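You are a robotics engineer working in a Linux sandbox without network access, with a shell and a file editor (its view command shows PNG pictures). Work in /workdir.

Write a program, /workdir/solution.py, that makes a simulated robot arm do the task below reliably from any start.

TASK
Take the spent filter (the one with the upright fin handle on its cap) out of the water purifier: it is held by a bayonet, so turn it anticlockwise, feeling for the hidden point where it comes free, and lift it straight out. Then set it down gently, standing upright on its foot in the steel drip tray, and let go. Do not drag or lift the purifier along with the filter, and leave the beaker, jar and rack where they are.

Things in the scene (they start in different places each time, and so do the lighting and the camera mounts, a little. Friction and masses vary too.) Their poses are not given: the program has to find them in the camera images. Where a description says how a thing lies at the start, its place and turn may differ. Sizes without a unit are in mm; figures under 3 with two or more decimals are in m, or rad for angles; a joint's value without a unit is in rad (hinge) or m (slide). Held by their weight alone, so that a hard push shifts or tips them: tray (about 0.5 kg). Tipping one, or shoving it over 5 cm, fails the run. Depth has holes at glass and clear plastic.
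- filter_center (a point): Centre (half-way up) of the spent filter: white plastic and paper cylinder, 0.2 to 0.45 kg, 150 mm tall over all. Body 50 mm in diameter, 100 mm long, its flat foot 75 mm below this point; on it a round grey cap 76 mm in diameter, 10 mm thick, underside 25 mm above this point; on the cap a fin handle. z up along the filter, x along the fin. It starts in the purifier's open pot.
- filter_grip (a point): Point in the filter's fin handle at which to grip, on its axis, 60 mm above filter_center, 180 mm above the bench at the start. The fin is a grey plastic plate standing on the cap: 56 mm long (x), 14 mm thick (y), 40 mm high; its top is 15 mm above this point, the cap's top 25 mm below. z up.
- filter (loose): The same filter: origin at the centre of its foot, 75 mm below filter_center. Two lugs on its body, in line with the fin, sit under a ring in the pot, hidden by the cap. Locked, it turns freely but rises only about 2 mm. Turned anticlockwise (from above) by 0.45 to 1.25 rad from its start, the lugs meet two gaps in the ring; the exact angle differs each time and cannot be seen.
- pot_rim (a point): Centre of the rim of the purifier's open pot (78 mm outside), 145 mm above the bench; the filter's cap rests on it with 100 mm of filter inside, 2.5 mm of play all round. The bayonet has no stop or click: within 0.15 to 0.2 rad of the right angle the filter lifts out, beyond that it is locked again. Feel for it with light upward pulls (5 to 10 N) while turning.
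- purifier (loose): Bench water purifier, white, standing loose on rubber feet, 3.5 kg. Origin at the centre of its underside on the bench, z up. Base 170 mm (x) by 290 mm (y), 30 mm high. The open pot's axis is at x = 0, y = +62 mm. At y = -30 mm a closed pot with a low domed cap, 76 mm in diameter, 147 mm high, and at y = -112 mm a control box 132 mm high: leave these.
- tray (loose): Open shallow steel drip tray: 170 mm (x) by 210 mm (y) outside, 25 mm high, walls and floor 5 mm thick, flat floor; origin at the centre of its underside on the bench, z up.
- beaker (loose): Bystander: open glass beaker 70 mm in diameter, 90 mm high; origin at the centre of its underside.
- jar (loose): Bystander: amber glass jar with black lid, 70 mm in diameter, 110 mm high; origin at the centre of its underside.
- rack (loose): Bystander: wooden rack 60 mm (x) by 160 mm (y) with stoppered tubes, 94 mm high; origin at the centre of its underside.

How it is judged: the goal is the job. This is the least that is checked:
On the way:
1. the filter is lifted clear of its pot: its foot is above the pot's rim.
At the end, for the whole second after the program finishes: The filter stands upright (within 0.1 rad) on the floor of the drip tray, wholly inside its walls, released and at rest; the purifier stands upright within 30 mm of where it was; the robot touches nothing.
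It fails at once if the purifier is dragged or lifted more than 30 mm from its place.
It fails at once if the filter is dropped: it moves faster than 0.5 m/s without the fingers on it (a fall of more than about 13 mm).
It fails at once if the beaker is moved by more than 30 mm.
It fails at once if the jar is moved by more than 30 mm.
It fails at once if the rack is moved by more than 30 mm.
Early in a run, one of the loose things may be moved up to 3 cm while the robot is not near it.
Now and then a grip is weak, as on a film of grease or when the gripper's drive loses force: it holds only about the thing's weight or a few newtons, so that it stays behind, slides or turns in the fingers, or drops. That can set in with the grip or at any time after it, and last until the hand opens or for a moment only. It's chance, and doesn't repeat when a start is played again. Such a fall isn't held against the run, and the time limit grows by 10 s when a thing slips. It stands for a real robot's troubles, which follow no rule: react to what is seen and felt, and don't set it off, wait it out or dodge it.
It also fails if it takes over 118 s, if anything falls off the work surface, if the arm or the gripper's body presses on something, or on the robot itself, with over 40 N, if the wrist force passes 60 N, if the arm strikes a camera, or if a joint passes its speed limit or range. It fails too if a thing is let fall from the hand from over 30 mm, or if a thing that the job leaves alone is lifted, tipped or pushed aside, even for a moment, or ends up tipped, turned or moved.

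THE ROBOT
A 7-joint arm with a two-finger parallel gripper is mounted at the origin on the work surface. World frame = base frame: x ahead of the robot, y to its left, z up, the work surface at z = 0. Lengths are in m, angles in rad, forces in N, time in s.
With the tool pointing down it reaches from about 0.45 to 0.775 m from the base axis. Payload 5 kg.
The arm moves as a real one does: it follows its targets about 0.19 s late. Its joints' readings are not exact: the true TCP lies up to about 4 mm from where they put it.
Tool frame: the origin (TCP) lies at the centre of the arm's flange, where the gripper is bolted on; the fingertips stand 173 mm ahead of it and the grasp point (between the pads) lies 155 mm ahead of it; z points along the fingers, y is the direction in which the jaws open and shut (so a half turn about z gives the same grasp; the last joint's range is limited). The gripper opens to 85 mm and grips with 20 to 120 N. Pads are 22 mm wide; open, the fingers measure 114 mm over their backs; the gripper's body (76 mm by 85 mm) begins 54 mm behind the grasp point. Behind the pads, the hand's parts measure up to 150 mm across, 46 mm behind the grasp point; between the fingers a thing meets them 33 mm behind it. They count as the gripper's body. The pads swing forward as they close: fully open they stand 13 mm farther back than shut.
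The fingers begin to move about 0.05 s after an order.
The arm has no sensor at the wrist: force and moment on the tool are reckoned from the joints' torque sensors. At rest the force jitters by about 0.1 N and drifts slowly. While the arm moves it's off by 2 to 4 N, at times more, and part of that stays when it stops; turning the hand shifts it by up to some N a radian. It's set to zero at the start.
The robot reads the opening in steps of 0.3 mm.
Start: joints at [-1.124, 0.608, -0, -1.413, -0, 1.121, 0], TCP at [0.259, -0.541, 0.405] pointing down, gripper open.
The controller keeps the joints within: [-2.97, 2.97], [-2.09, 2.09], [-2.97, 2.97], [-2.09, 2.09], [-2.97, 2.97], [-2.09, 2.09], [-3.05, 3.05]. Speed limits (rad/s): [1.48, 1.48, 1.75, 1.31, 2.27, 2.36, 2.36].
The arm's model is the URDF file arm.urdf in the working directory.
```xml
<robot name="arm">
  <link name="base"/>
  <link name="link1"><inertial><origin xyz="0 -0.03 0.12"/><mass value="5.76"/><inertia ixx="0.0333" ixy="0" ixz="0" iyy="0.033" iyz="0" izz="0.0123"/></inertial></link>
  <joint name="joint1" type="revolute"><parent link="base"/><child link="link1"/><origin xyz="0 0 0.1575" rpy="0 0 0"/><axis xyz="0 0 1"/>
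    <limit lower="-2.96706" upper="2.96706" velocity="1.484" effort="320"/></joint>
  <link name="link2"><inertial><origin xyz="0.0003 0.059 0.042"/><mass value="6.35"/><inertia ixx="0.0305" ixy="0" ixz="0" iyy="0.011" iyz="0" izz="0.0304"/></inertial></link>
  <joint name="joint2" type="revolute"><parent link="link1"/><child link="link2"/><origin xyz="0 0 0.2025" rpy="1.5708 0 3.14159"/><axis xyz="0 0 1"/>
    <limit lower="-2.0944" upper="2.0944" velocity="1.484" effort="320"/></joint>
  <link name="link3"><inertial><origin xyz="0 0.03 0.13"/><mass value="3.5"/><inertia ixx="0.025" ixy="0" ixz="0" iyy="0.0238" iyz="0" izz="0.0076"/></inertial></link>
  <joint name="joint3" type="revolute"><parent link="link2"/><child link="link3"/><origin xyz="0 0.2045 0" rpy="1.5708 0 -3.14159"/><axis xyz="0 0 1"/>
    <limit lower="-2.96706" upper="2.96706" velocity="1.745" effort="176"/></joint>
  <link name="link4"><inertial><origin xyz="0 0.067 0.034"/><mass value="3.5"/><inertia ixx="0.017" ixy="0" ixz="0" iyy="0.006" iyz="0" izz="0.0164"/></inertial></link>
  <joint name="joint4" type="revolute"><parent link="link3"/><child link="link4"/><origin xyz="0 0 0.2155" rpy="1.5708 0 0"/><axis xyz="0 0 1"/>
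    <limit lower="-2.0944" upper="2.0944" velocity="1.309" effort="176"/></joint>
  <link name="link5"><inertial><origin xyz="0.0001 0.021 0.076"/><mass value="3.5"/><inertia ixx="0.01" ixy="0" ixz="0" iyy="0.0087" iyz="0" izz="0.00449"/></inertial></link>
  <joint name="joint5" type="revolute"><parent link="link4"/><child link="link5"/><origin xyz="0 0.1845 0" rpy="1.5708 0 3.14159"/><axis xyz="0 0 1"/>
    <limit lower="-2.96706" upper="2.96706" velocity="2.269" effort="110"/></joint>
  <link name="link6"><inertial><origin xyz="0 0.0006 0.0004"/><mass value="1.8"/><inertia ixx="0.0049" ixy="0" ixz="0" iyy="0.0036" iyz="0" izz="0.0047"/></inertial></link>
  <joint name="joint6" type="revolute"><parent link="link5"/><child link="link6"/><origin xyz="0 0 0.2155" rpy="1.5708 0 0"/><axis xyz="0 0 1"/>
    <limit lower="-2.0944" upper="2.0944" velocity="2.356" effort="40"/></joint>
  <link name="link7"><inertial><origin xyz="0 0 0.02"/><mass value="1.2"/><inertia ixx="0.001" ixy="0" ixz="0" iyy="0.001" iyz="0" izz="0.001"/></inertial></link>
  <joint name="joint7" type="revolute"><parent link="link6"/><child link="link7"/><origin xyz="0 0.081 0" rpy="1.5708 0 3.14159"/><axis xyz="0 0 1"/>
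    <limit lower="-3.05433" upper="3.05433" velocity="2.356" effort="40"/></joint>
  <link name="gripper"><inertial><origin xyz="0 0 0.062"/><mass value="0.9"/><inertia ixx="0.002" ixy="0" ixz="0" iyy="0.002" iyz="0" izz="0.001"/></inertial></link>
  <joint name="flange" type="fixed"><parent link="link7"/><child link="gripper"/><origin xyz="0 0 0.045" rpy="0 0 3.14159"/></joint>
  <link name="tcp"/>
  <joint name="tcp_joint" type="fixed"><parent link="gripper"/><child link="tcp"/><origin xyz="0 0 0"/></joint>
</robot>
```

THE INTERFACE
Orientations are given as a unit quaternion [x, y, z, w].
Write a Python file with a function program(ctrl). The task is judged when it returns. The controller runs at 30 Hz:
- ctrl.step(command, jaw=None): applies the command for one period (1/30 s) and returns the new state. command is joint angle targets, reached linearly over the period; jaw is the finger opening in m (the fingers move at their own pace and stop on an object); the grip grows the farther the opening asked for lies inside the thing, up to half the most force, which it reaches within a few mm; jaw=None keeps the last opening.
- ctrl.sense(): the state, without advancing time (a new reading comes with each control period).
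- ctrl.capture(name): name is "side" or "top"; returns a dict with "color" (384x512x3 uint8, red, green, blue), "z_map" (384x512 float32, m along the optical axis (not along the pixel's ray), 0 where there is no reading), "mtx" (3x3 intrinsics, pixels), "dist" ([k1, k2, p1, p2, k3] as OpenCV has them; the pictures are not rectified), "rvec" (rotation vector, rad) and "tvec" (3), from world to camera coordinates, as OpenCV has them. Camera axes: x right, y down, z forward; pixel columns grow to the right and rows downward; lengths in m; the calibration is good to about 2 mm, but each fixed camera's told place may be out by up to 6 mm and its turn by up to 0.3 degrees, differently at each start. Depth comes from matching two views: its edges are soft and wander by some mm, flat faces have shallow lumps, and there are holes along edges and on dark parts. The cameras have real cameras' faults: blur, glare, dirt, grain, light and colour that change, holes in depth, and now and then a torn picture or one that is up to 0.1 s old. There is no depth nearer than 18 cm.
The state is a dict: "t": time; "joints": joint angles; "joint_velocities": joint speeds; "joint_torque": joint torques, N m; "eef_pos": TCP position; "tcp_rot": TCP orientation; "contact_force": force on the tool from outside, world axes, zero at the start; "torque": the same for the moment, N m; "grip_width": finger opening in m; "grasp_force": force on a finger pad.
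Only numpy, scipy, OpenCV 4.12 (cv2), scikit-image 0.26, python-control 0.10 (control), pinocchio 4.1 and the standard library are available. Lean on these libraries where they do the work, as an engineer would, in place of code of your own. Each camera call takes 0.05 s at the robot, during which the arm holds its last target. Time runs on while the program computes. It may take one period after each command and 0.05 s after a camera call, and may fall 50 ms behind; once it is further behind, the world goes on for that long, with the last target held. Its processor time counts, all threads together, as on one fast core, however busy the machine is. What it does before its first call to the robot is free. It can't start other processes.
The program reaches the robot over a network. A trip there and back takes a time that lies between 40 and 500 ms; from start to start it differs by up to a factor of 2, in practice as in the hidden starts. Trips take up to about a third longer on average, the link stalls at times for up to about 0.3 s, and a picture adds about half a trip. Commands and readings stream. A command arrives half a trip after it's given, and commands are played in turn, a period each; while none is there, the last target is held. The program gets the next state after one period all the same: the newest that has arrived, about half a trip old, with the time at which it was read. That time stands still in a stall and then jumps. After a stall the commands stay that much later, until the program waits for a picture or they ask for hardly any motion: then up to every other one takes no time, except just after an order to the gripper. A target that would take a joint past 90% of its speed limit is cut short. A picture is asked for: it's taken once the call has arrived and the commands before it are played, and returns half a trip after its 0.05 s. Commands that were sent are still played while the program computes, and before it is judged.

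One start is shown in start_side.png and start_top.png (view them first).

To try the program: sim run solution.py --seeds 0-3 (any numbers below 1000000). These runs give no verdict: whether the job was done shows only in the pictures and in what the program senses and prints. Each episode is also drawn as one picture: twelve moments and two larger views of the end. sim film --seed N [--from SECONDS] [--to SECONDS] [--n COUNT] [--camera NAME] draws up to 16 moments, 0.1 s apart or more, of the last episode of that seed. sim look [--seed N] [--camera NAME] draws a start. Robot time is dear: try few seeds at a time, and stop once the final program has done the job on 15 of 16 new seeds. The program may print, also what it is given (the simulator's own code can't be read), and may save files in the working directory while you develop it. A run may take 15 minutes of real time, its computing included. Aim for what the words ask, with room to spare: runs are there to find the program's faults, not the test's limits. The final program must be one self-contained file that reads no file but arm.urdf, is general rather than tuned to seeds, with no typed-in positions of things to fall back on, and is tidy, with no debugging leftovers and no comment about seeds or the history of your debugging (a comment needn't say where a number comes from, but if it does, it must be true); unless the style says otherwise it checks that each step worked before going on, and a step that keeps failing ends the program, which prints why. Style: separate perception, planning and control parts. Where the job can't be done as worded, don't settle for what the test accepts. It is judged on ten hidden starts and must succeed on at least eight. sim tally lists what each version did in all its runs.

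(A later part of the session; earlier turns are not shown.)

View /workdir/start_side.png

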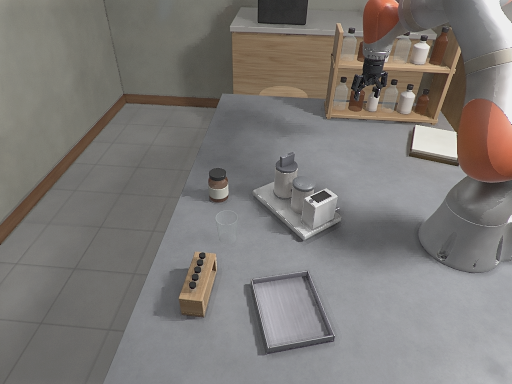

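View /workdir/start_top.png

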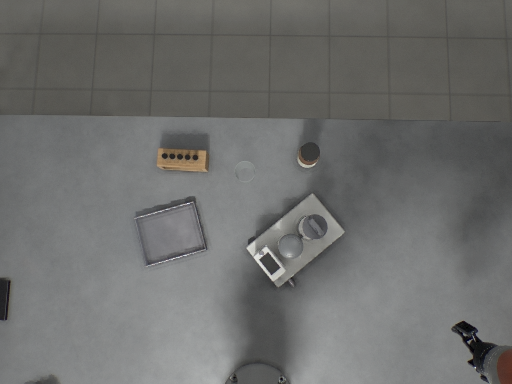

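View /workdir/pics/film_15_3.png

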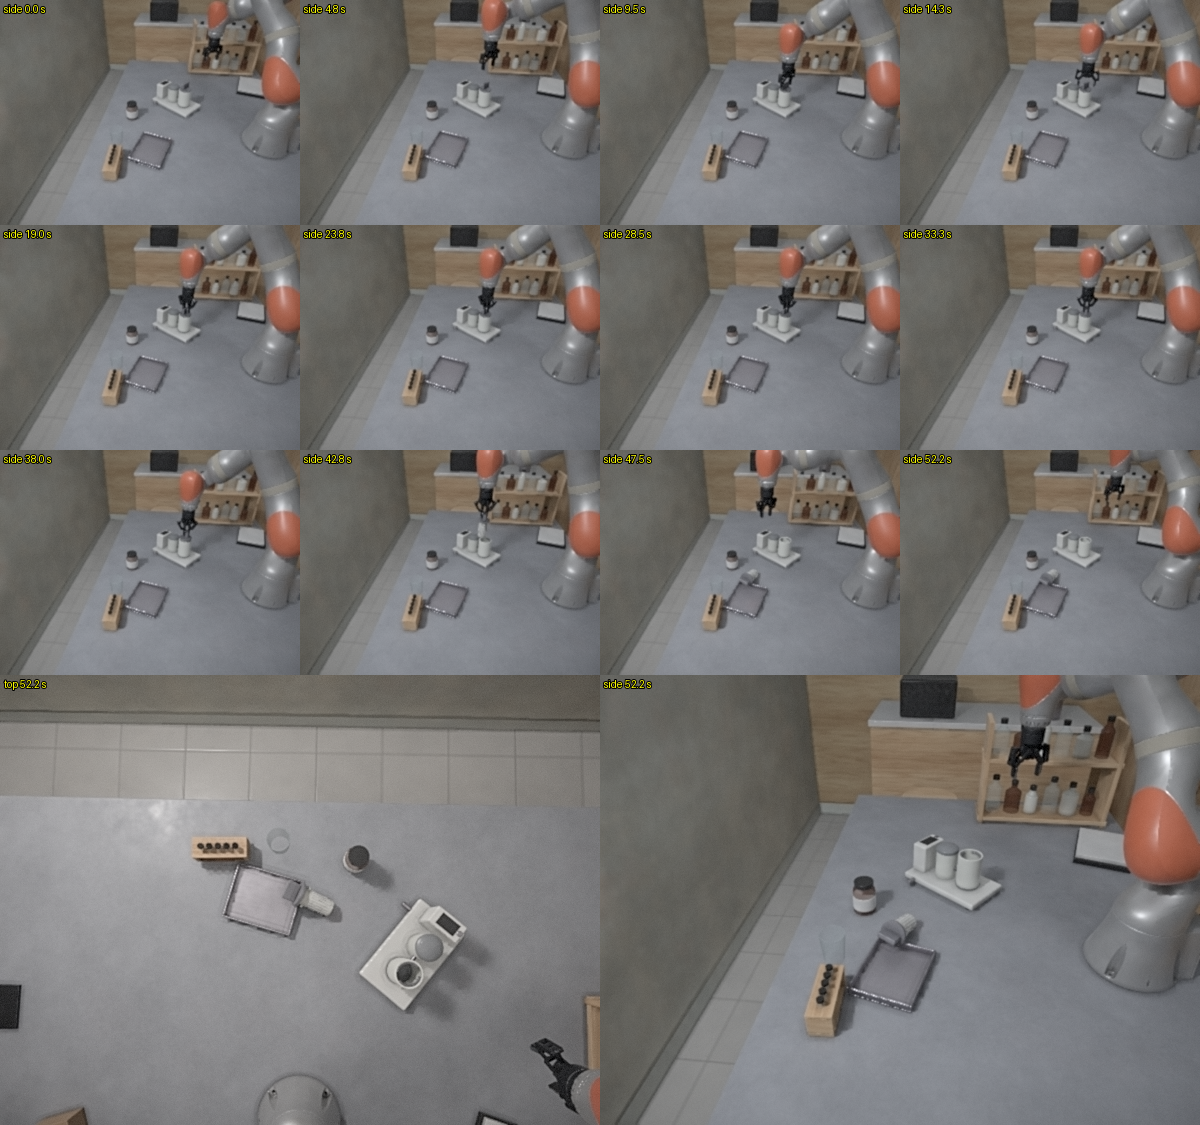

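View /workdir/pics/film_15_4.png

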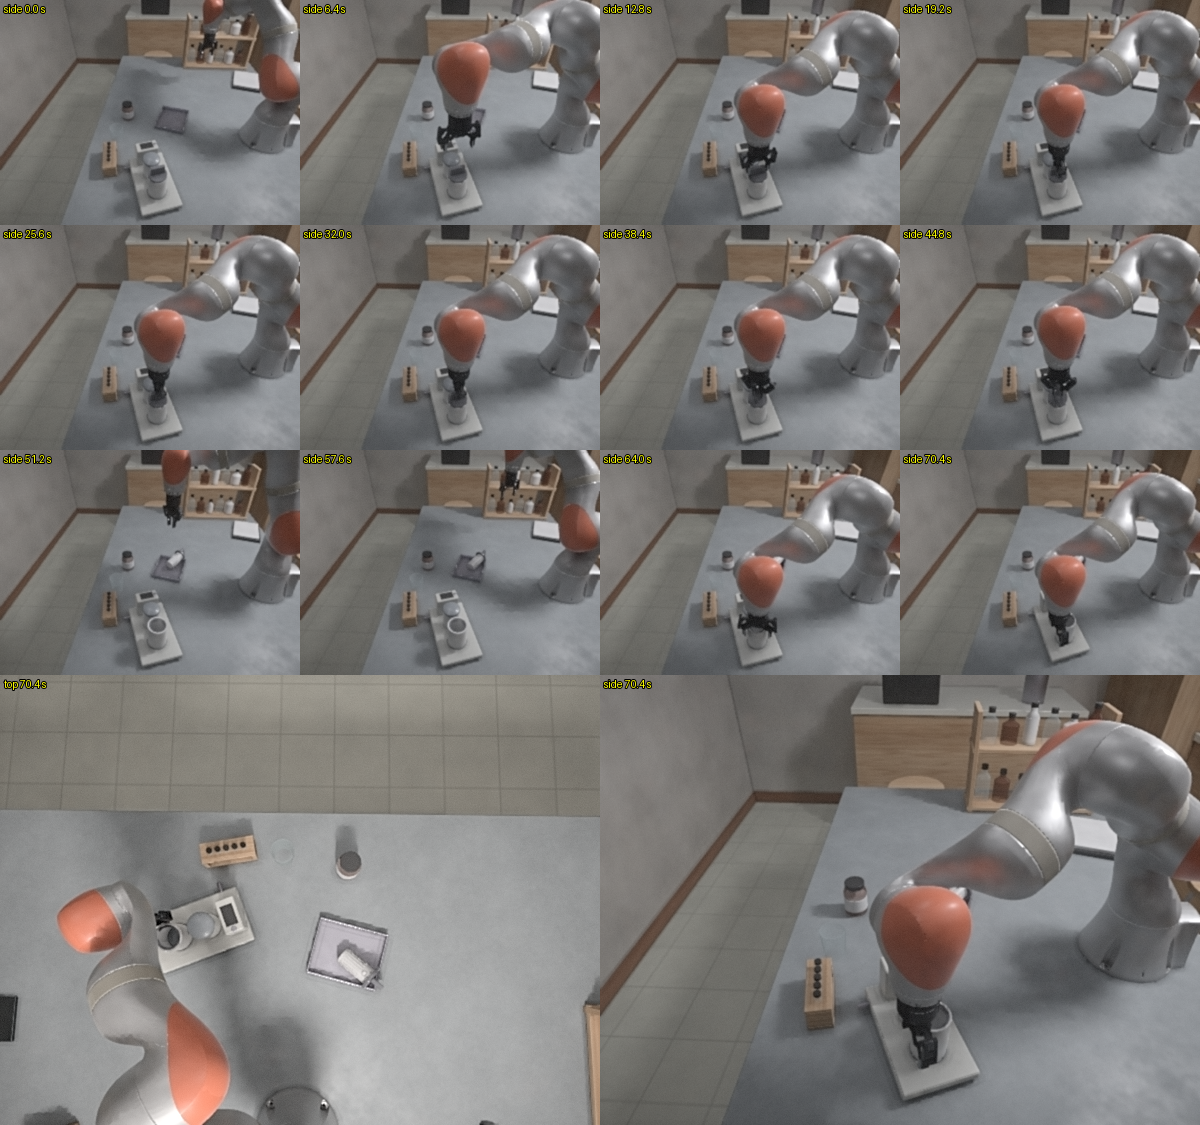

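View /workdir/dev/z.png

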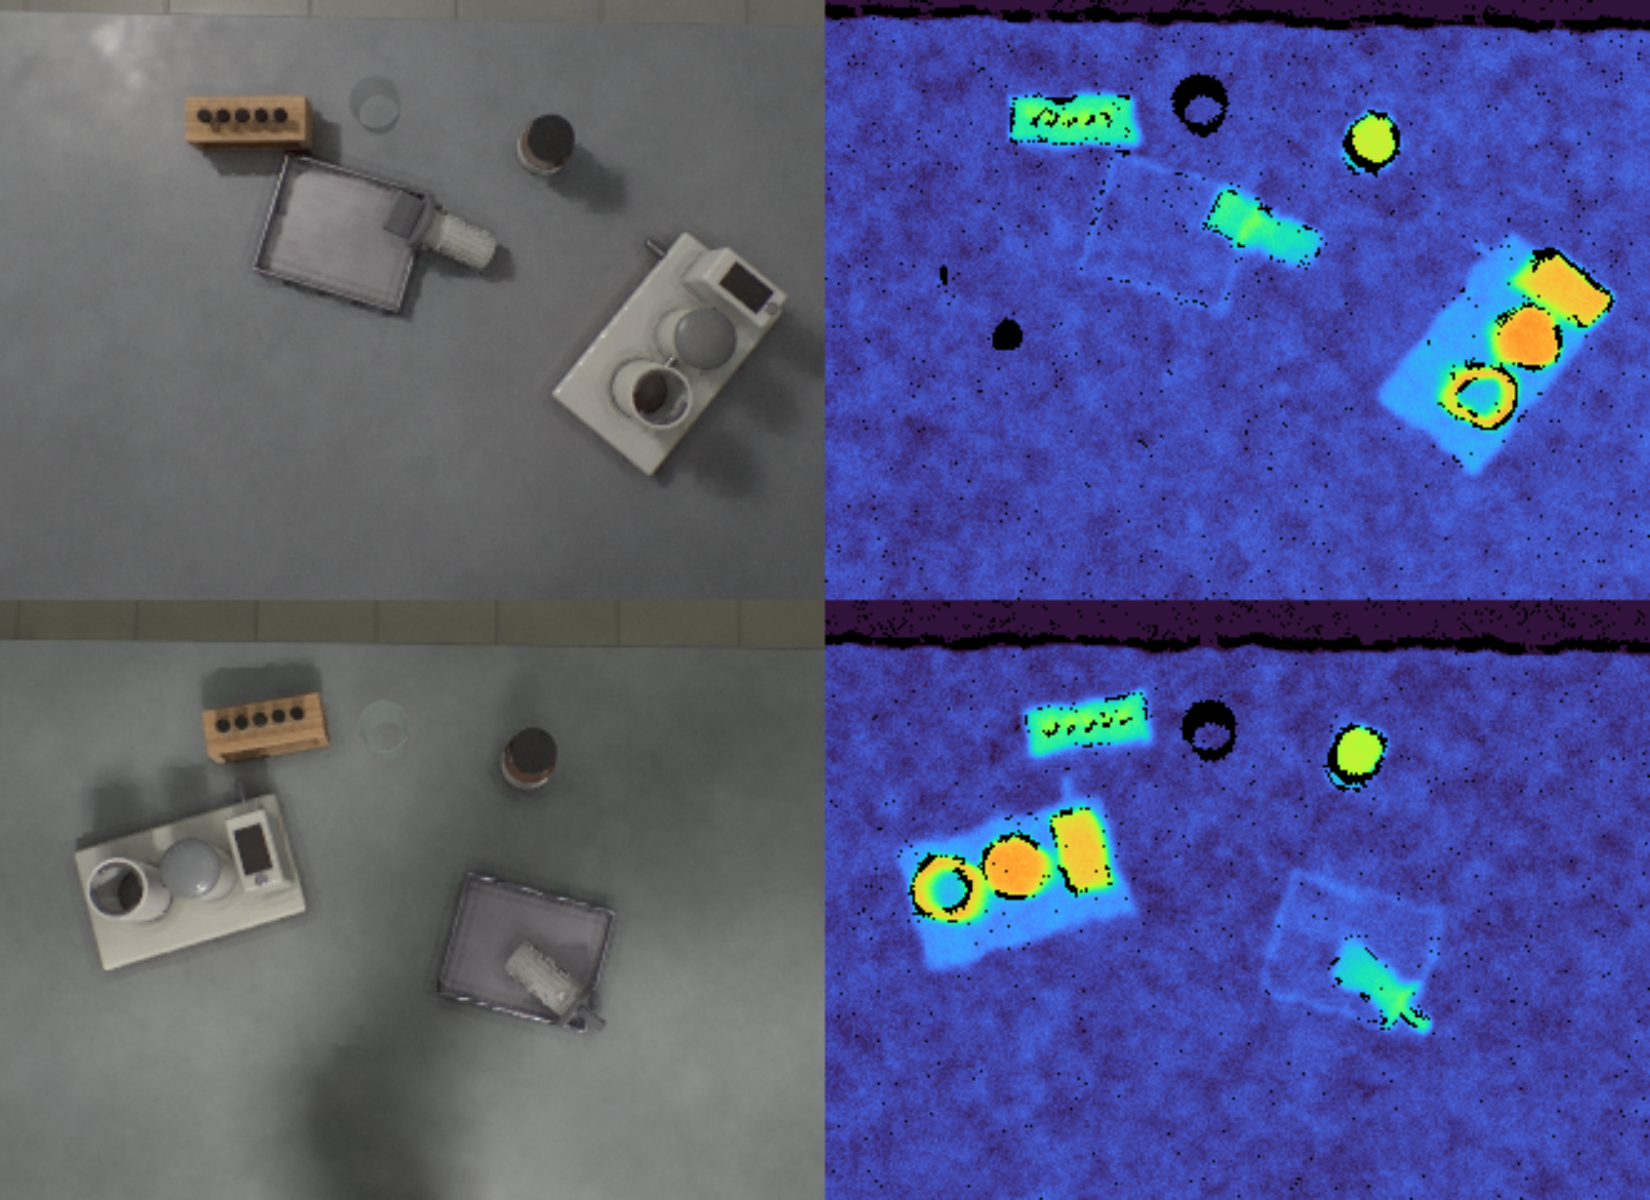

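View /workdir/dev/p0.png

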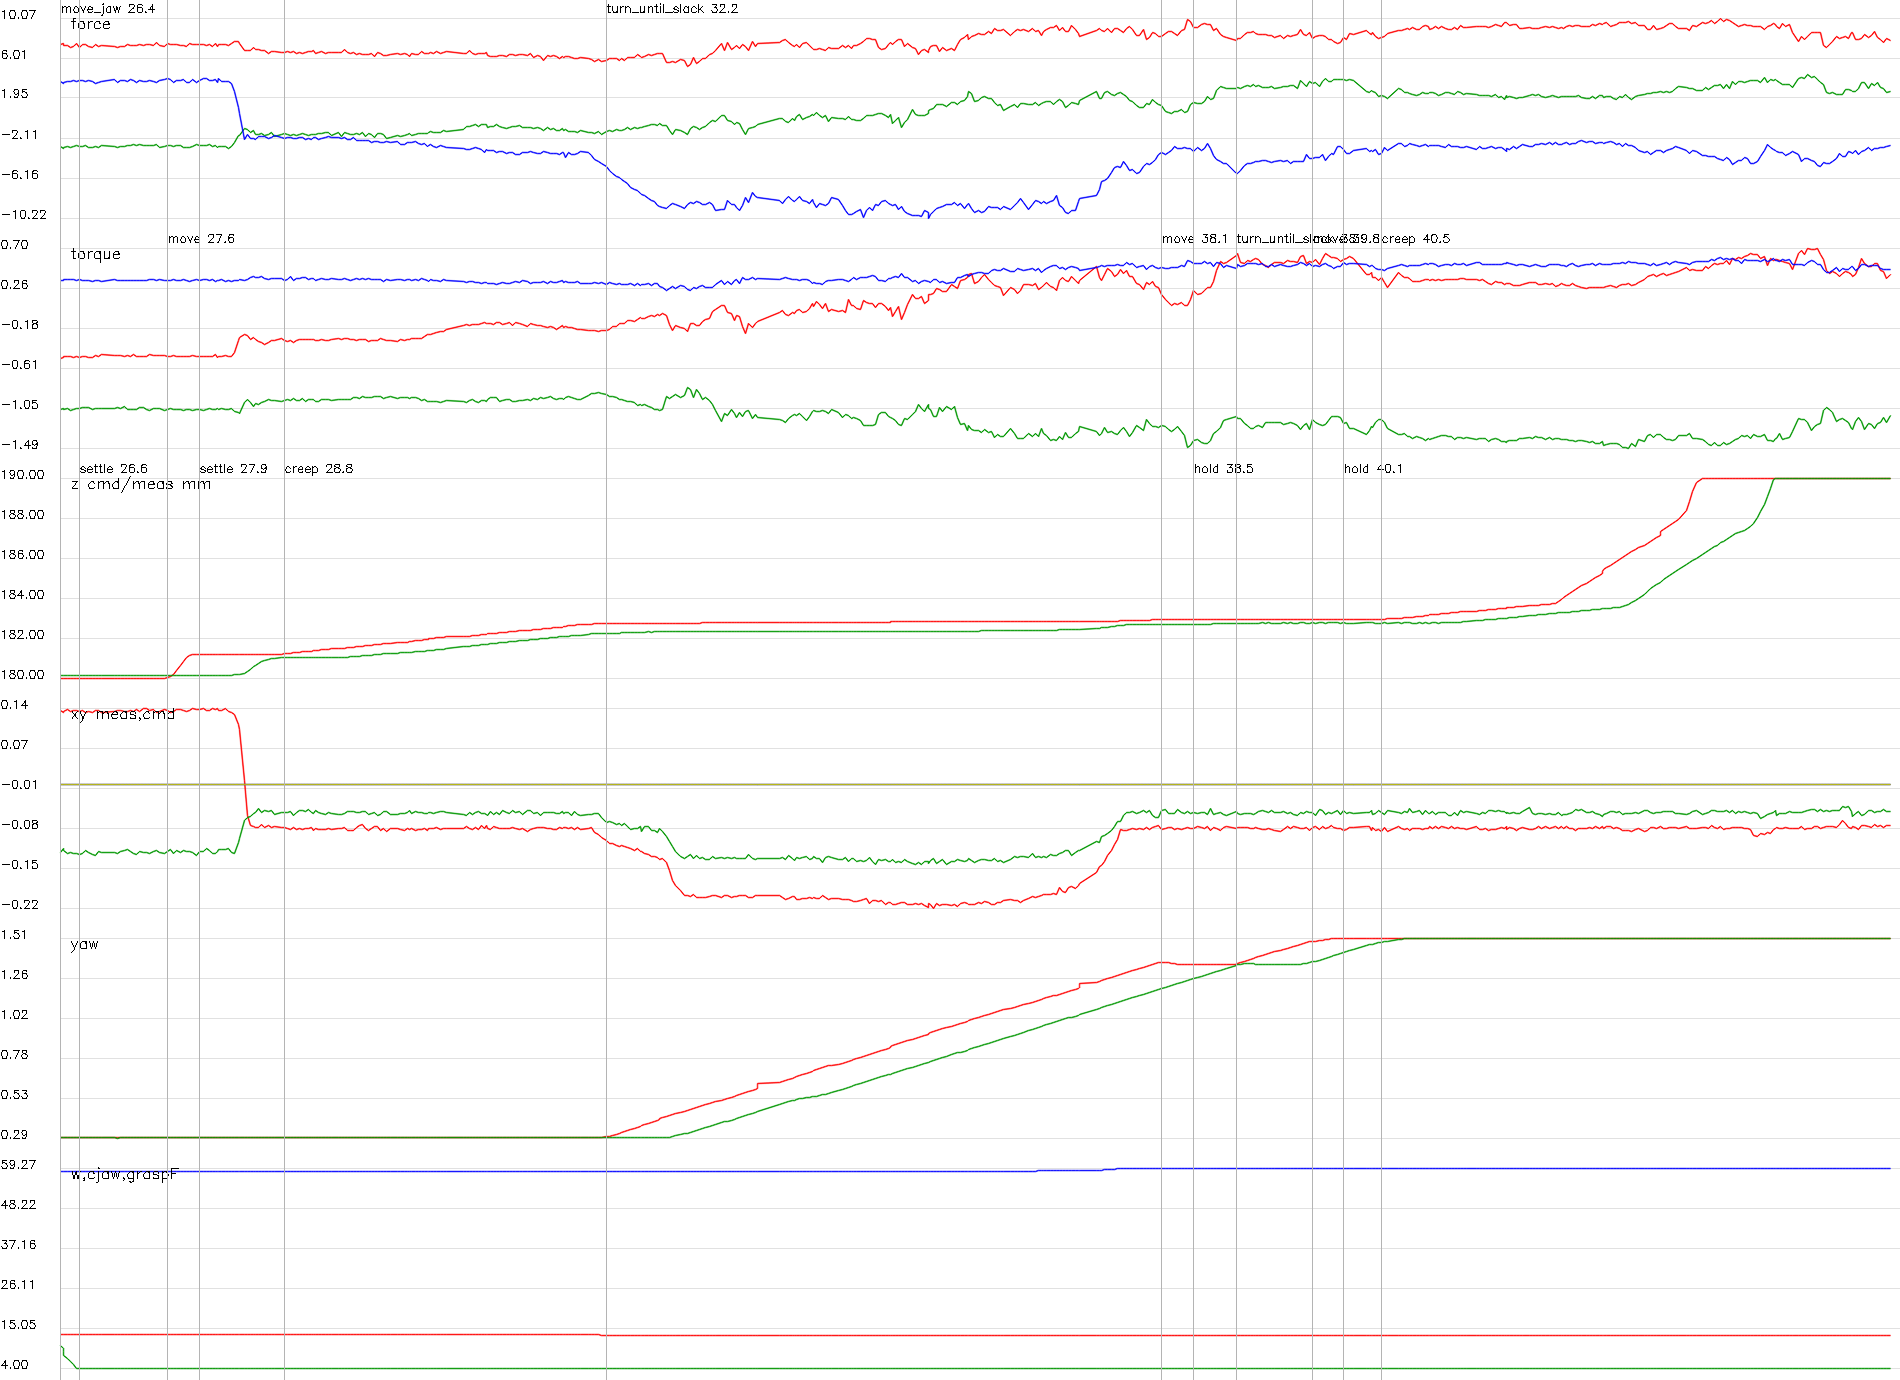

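```bash
cd /workdir; cat > dev/give.py <<'E'
import pickle,sys,numpy as np
for f in sys.argv[1:]:
    L=pickle.load(open(f'data/{f}.log','rb')); k=[i for i,l in enumerate(L) if l['tag']=='turn_until_slack']
    j=k[0]
    while L[j-1]['tag']=='creep': j-=1
    g=lambda l:(l['cp'][2]-l['p'][2])*1e3
    print(f,'r',np.hypot(*L[j]['p'][:2]).round(2),'hang',np.round([g(l) for l in L[j-6:j]],3))
    for nm,fn in (('yaw',lambda l:l['yaw']-L[j]['yaw']),('give',lambda l:g(l)-g(L[j-1])),('pull',lambda l:L[j-1]['contact_force'][2]-l['contact_force'][2])):
        print('%5s'%nm,' '.join('%5.2f'%fn(l) for l in L[k[0]+18:k[-1]+30:7]))
E
python dev/give.py 5799 5801 5804 8750 8751
```

```text
5799 r 0.5 hang [0.64  0.526 0.241 0.205 0.18  0.164]
  yaw  0.00 -0.00  0.00  0.00  0.00  0.02  0.03  0.08  0.12  0.17  0.21  0.25  0.28  0.32  0.33  0.33  0.33  0.33  0.34  0.43
 give  0.28  0.22  0.17  0.14  0.11  0.10  0.09  0.09  0.10  0.12  0.12  0.10  0.08  0.07  0.12  0.14  0.09  0.12  0.17  0.28
 pull  8.97 10.95 11.54 11.52 11.12  9.45  8.53  6.71  4.89  3.21  3.20  3.40  1.00  0.17 -0.21 -0.67 -0.62 -0.50 -0.34 -0.05
5801 r 0.56 hang [0.147 0.139 0.13  0.125 0.124 0.12 ]
  yaw  0.00  0.00  0.00  0.00  0.00  0.02  0.05  0.11  0.15  0.19  0.21  0.26  0.32  0.36  0.40  0.44  0.48  0.51  0.57  0.61  0.64  0.69  0.73  0.76  0.82  0.86  0.90  0.94  0.97
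 give  0.29  0.25  0.23  0.21  0.19  0.20  0.21  0.22  0.24  0.25  0.26  0.26  0.26  0.27  0.27  0.28  0.29  0.30  0.28  0.28  0.28  0.27  0.25  0.24  0.15  0.03  0.06  0.16  0.26
 pull  8.92  9.64  9.83  9.71  9.34  7.49  5.73  5.51  5.44  6.17  5.69  6.41  6.07  5.61  5.37  6.82  5.74  6.10  6.80  5.97  5.70  5.42  6.50  5.00  1.24 -0.17  0.18  0.17 -0.13
5804 r 0.52 hang [0.111 0.105 0.103 0.099 0.098 0.1  ]
  yaw  0.00  0.00  0.00  0.00  0.01  0.01  0.07  0.09  0.13  0.16  0.22  0.26  0.30  0.34  0.39  0.42  0.45  0.50  0.55  0.59  0.63  0.67  0.71  0.76  0.81  0.85  0.86
 give  0.26  0.23  0.20  0.18  0.17  0.16  0.18  0.18  0.19  0.19  0.19  0.19  0.19  0.20  0.20  0.21  0.21  0.22  0.21  0.20  0.18  0.16  0.10  0.05  0.11  0.20  0.32
 pull  9.89 10.46 10.47 10.23  8.89  8.79  7.37  7.16  8.11  6.55  7.01  6.94  6.59  6.43  6.10  5.88  5.39  5.43  5.08  5.27  5.16  3.91  1.90  0.75  0.18  0.60  0.97
8750 r 0.69 hang [0.371 0.308 0.263 0.234 0.211 0.184]
  yaw  0.00  0.02  0.06  0.10  0.14  0.16  0.23  0.25  0.29  0.33  0.37  0.40  0.45  0.48  0.53  0.57  0.62  0.67  0.71  0.75  0.79  0.83  0.87  0.91  0.96  1.00  1.03  1.06  1.05  1.05  1.08  1.12  1.15  1.19
 give  0.24  0.24  0.25  0.25  0.25  0.26  0.27  0.28  0.28  0.29  0.28  0.28  0.28  0.28  0.28  0.27  0.26  0.25  0.24  0.22  0.15  0.04  0.04  0.06  0.06  0.03  0.01 -0.01 -0.02 -0.02 -0.03 -0.02 -0.02 -0.02
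 pull  6.97  7.04  6.75  6.35  6.60  6.07  6.54  6.56  6.26  7.36  6.51  7.28  8.03  7.09  7.25  7.50  7.26  6.39  5.91  6.54  5.30  3.08  2.98  1.73  1.08  1.09  2.64  2.59  2.55  2.48  2.08  0.96  1.31  1.75
8751 r 0.52 hang [0.11  0.106 0.104 0.1   0.102 0.096]
  yaw  0.01  0.04  0.08  0.12  0.16  0.20  0.25  0.29  0.32  0.37  0.41  0.46  0.50  0.54  0.58  0.63  0.67  0.71  0.75  0.79  0.82
 give  0.20  0.21  0.21  0.22  0.23  0.25  0.24  0.23  0.23  0.23  0.23  0.21  0.21  0.20  0.19  0.17  0.15  0.09  0.03  0.01  0.02
 pull  7.97  6.91  6.74  6.12  5.43  6.52  8.25  7.47  6.67  7.15  7.64  7.08  7.93  7.26  6.79  5.64  3.92 -0.22  0.32  1.42  1.43
```

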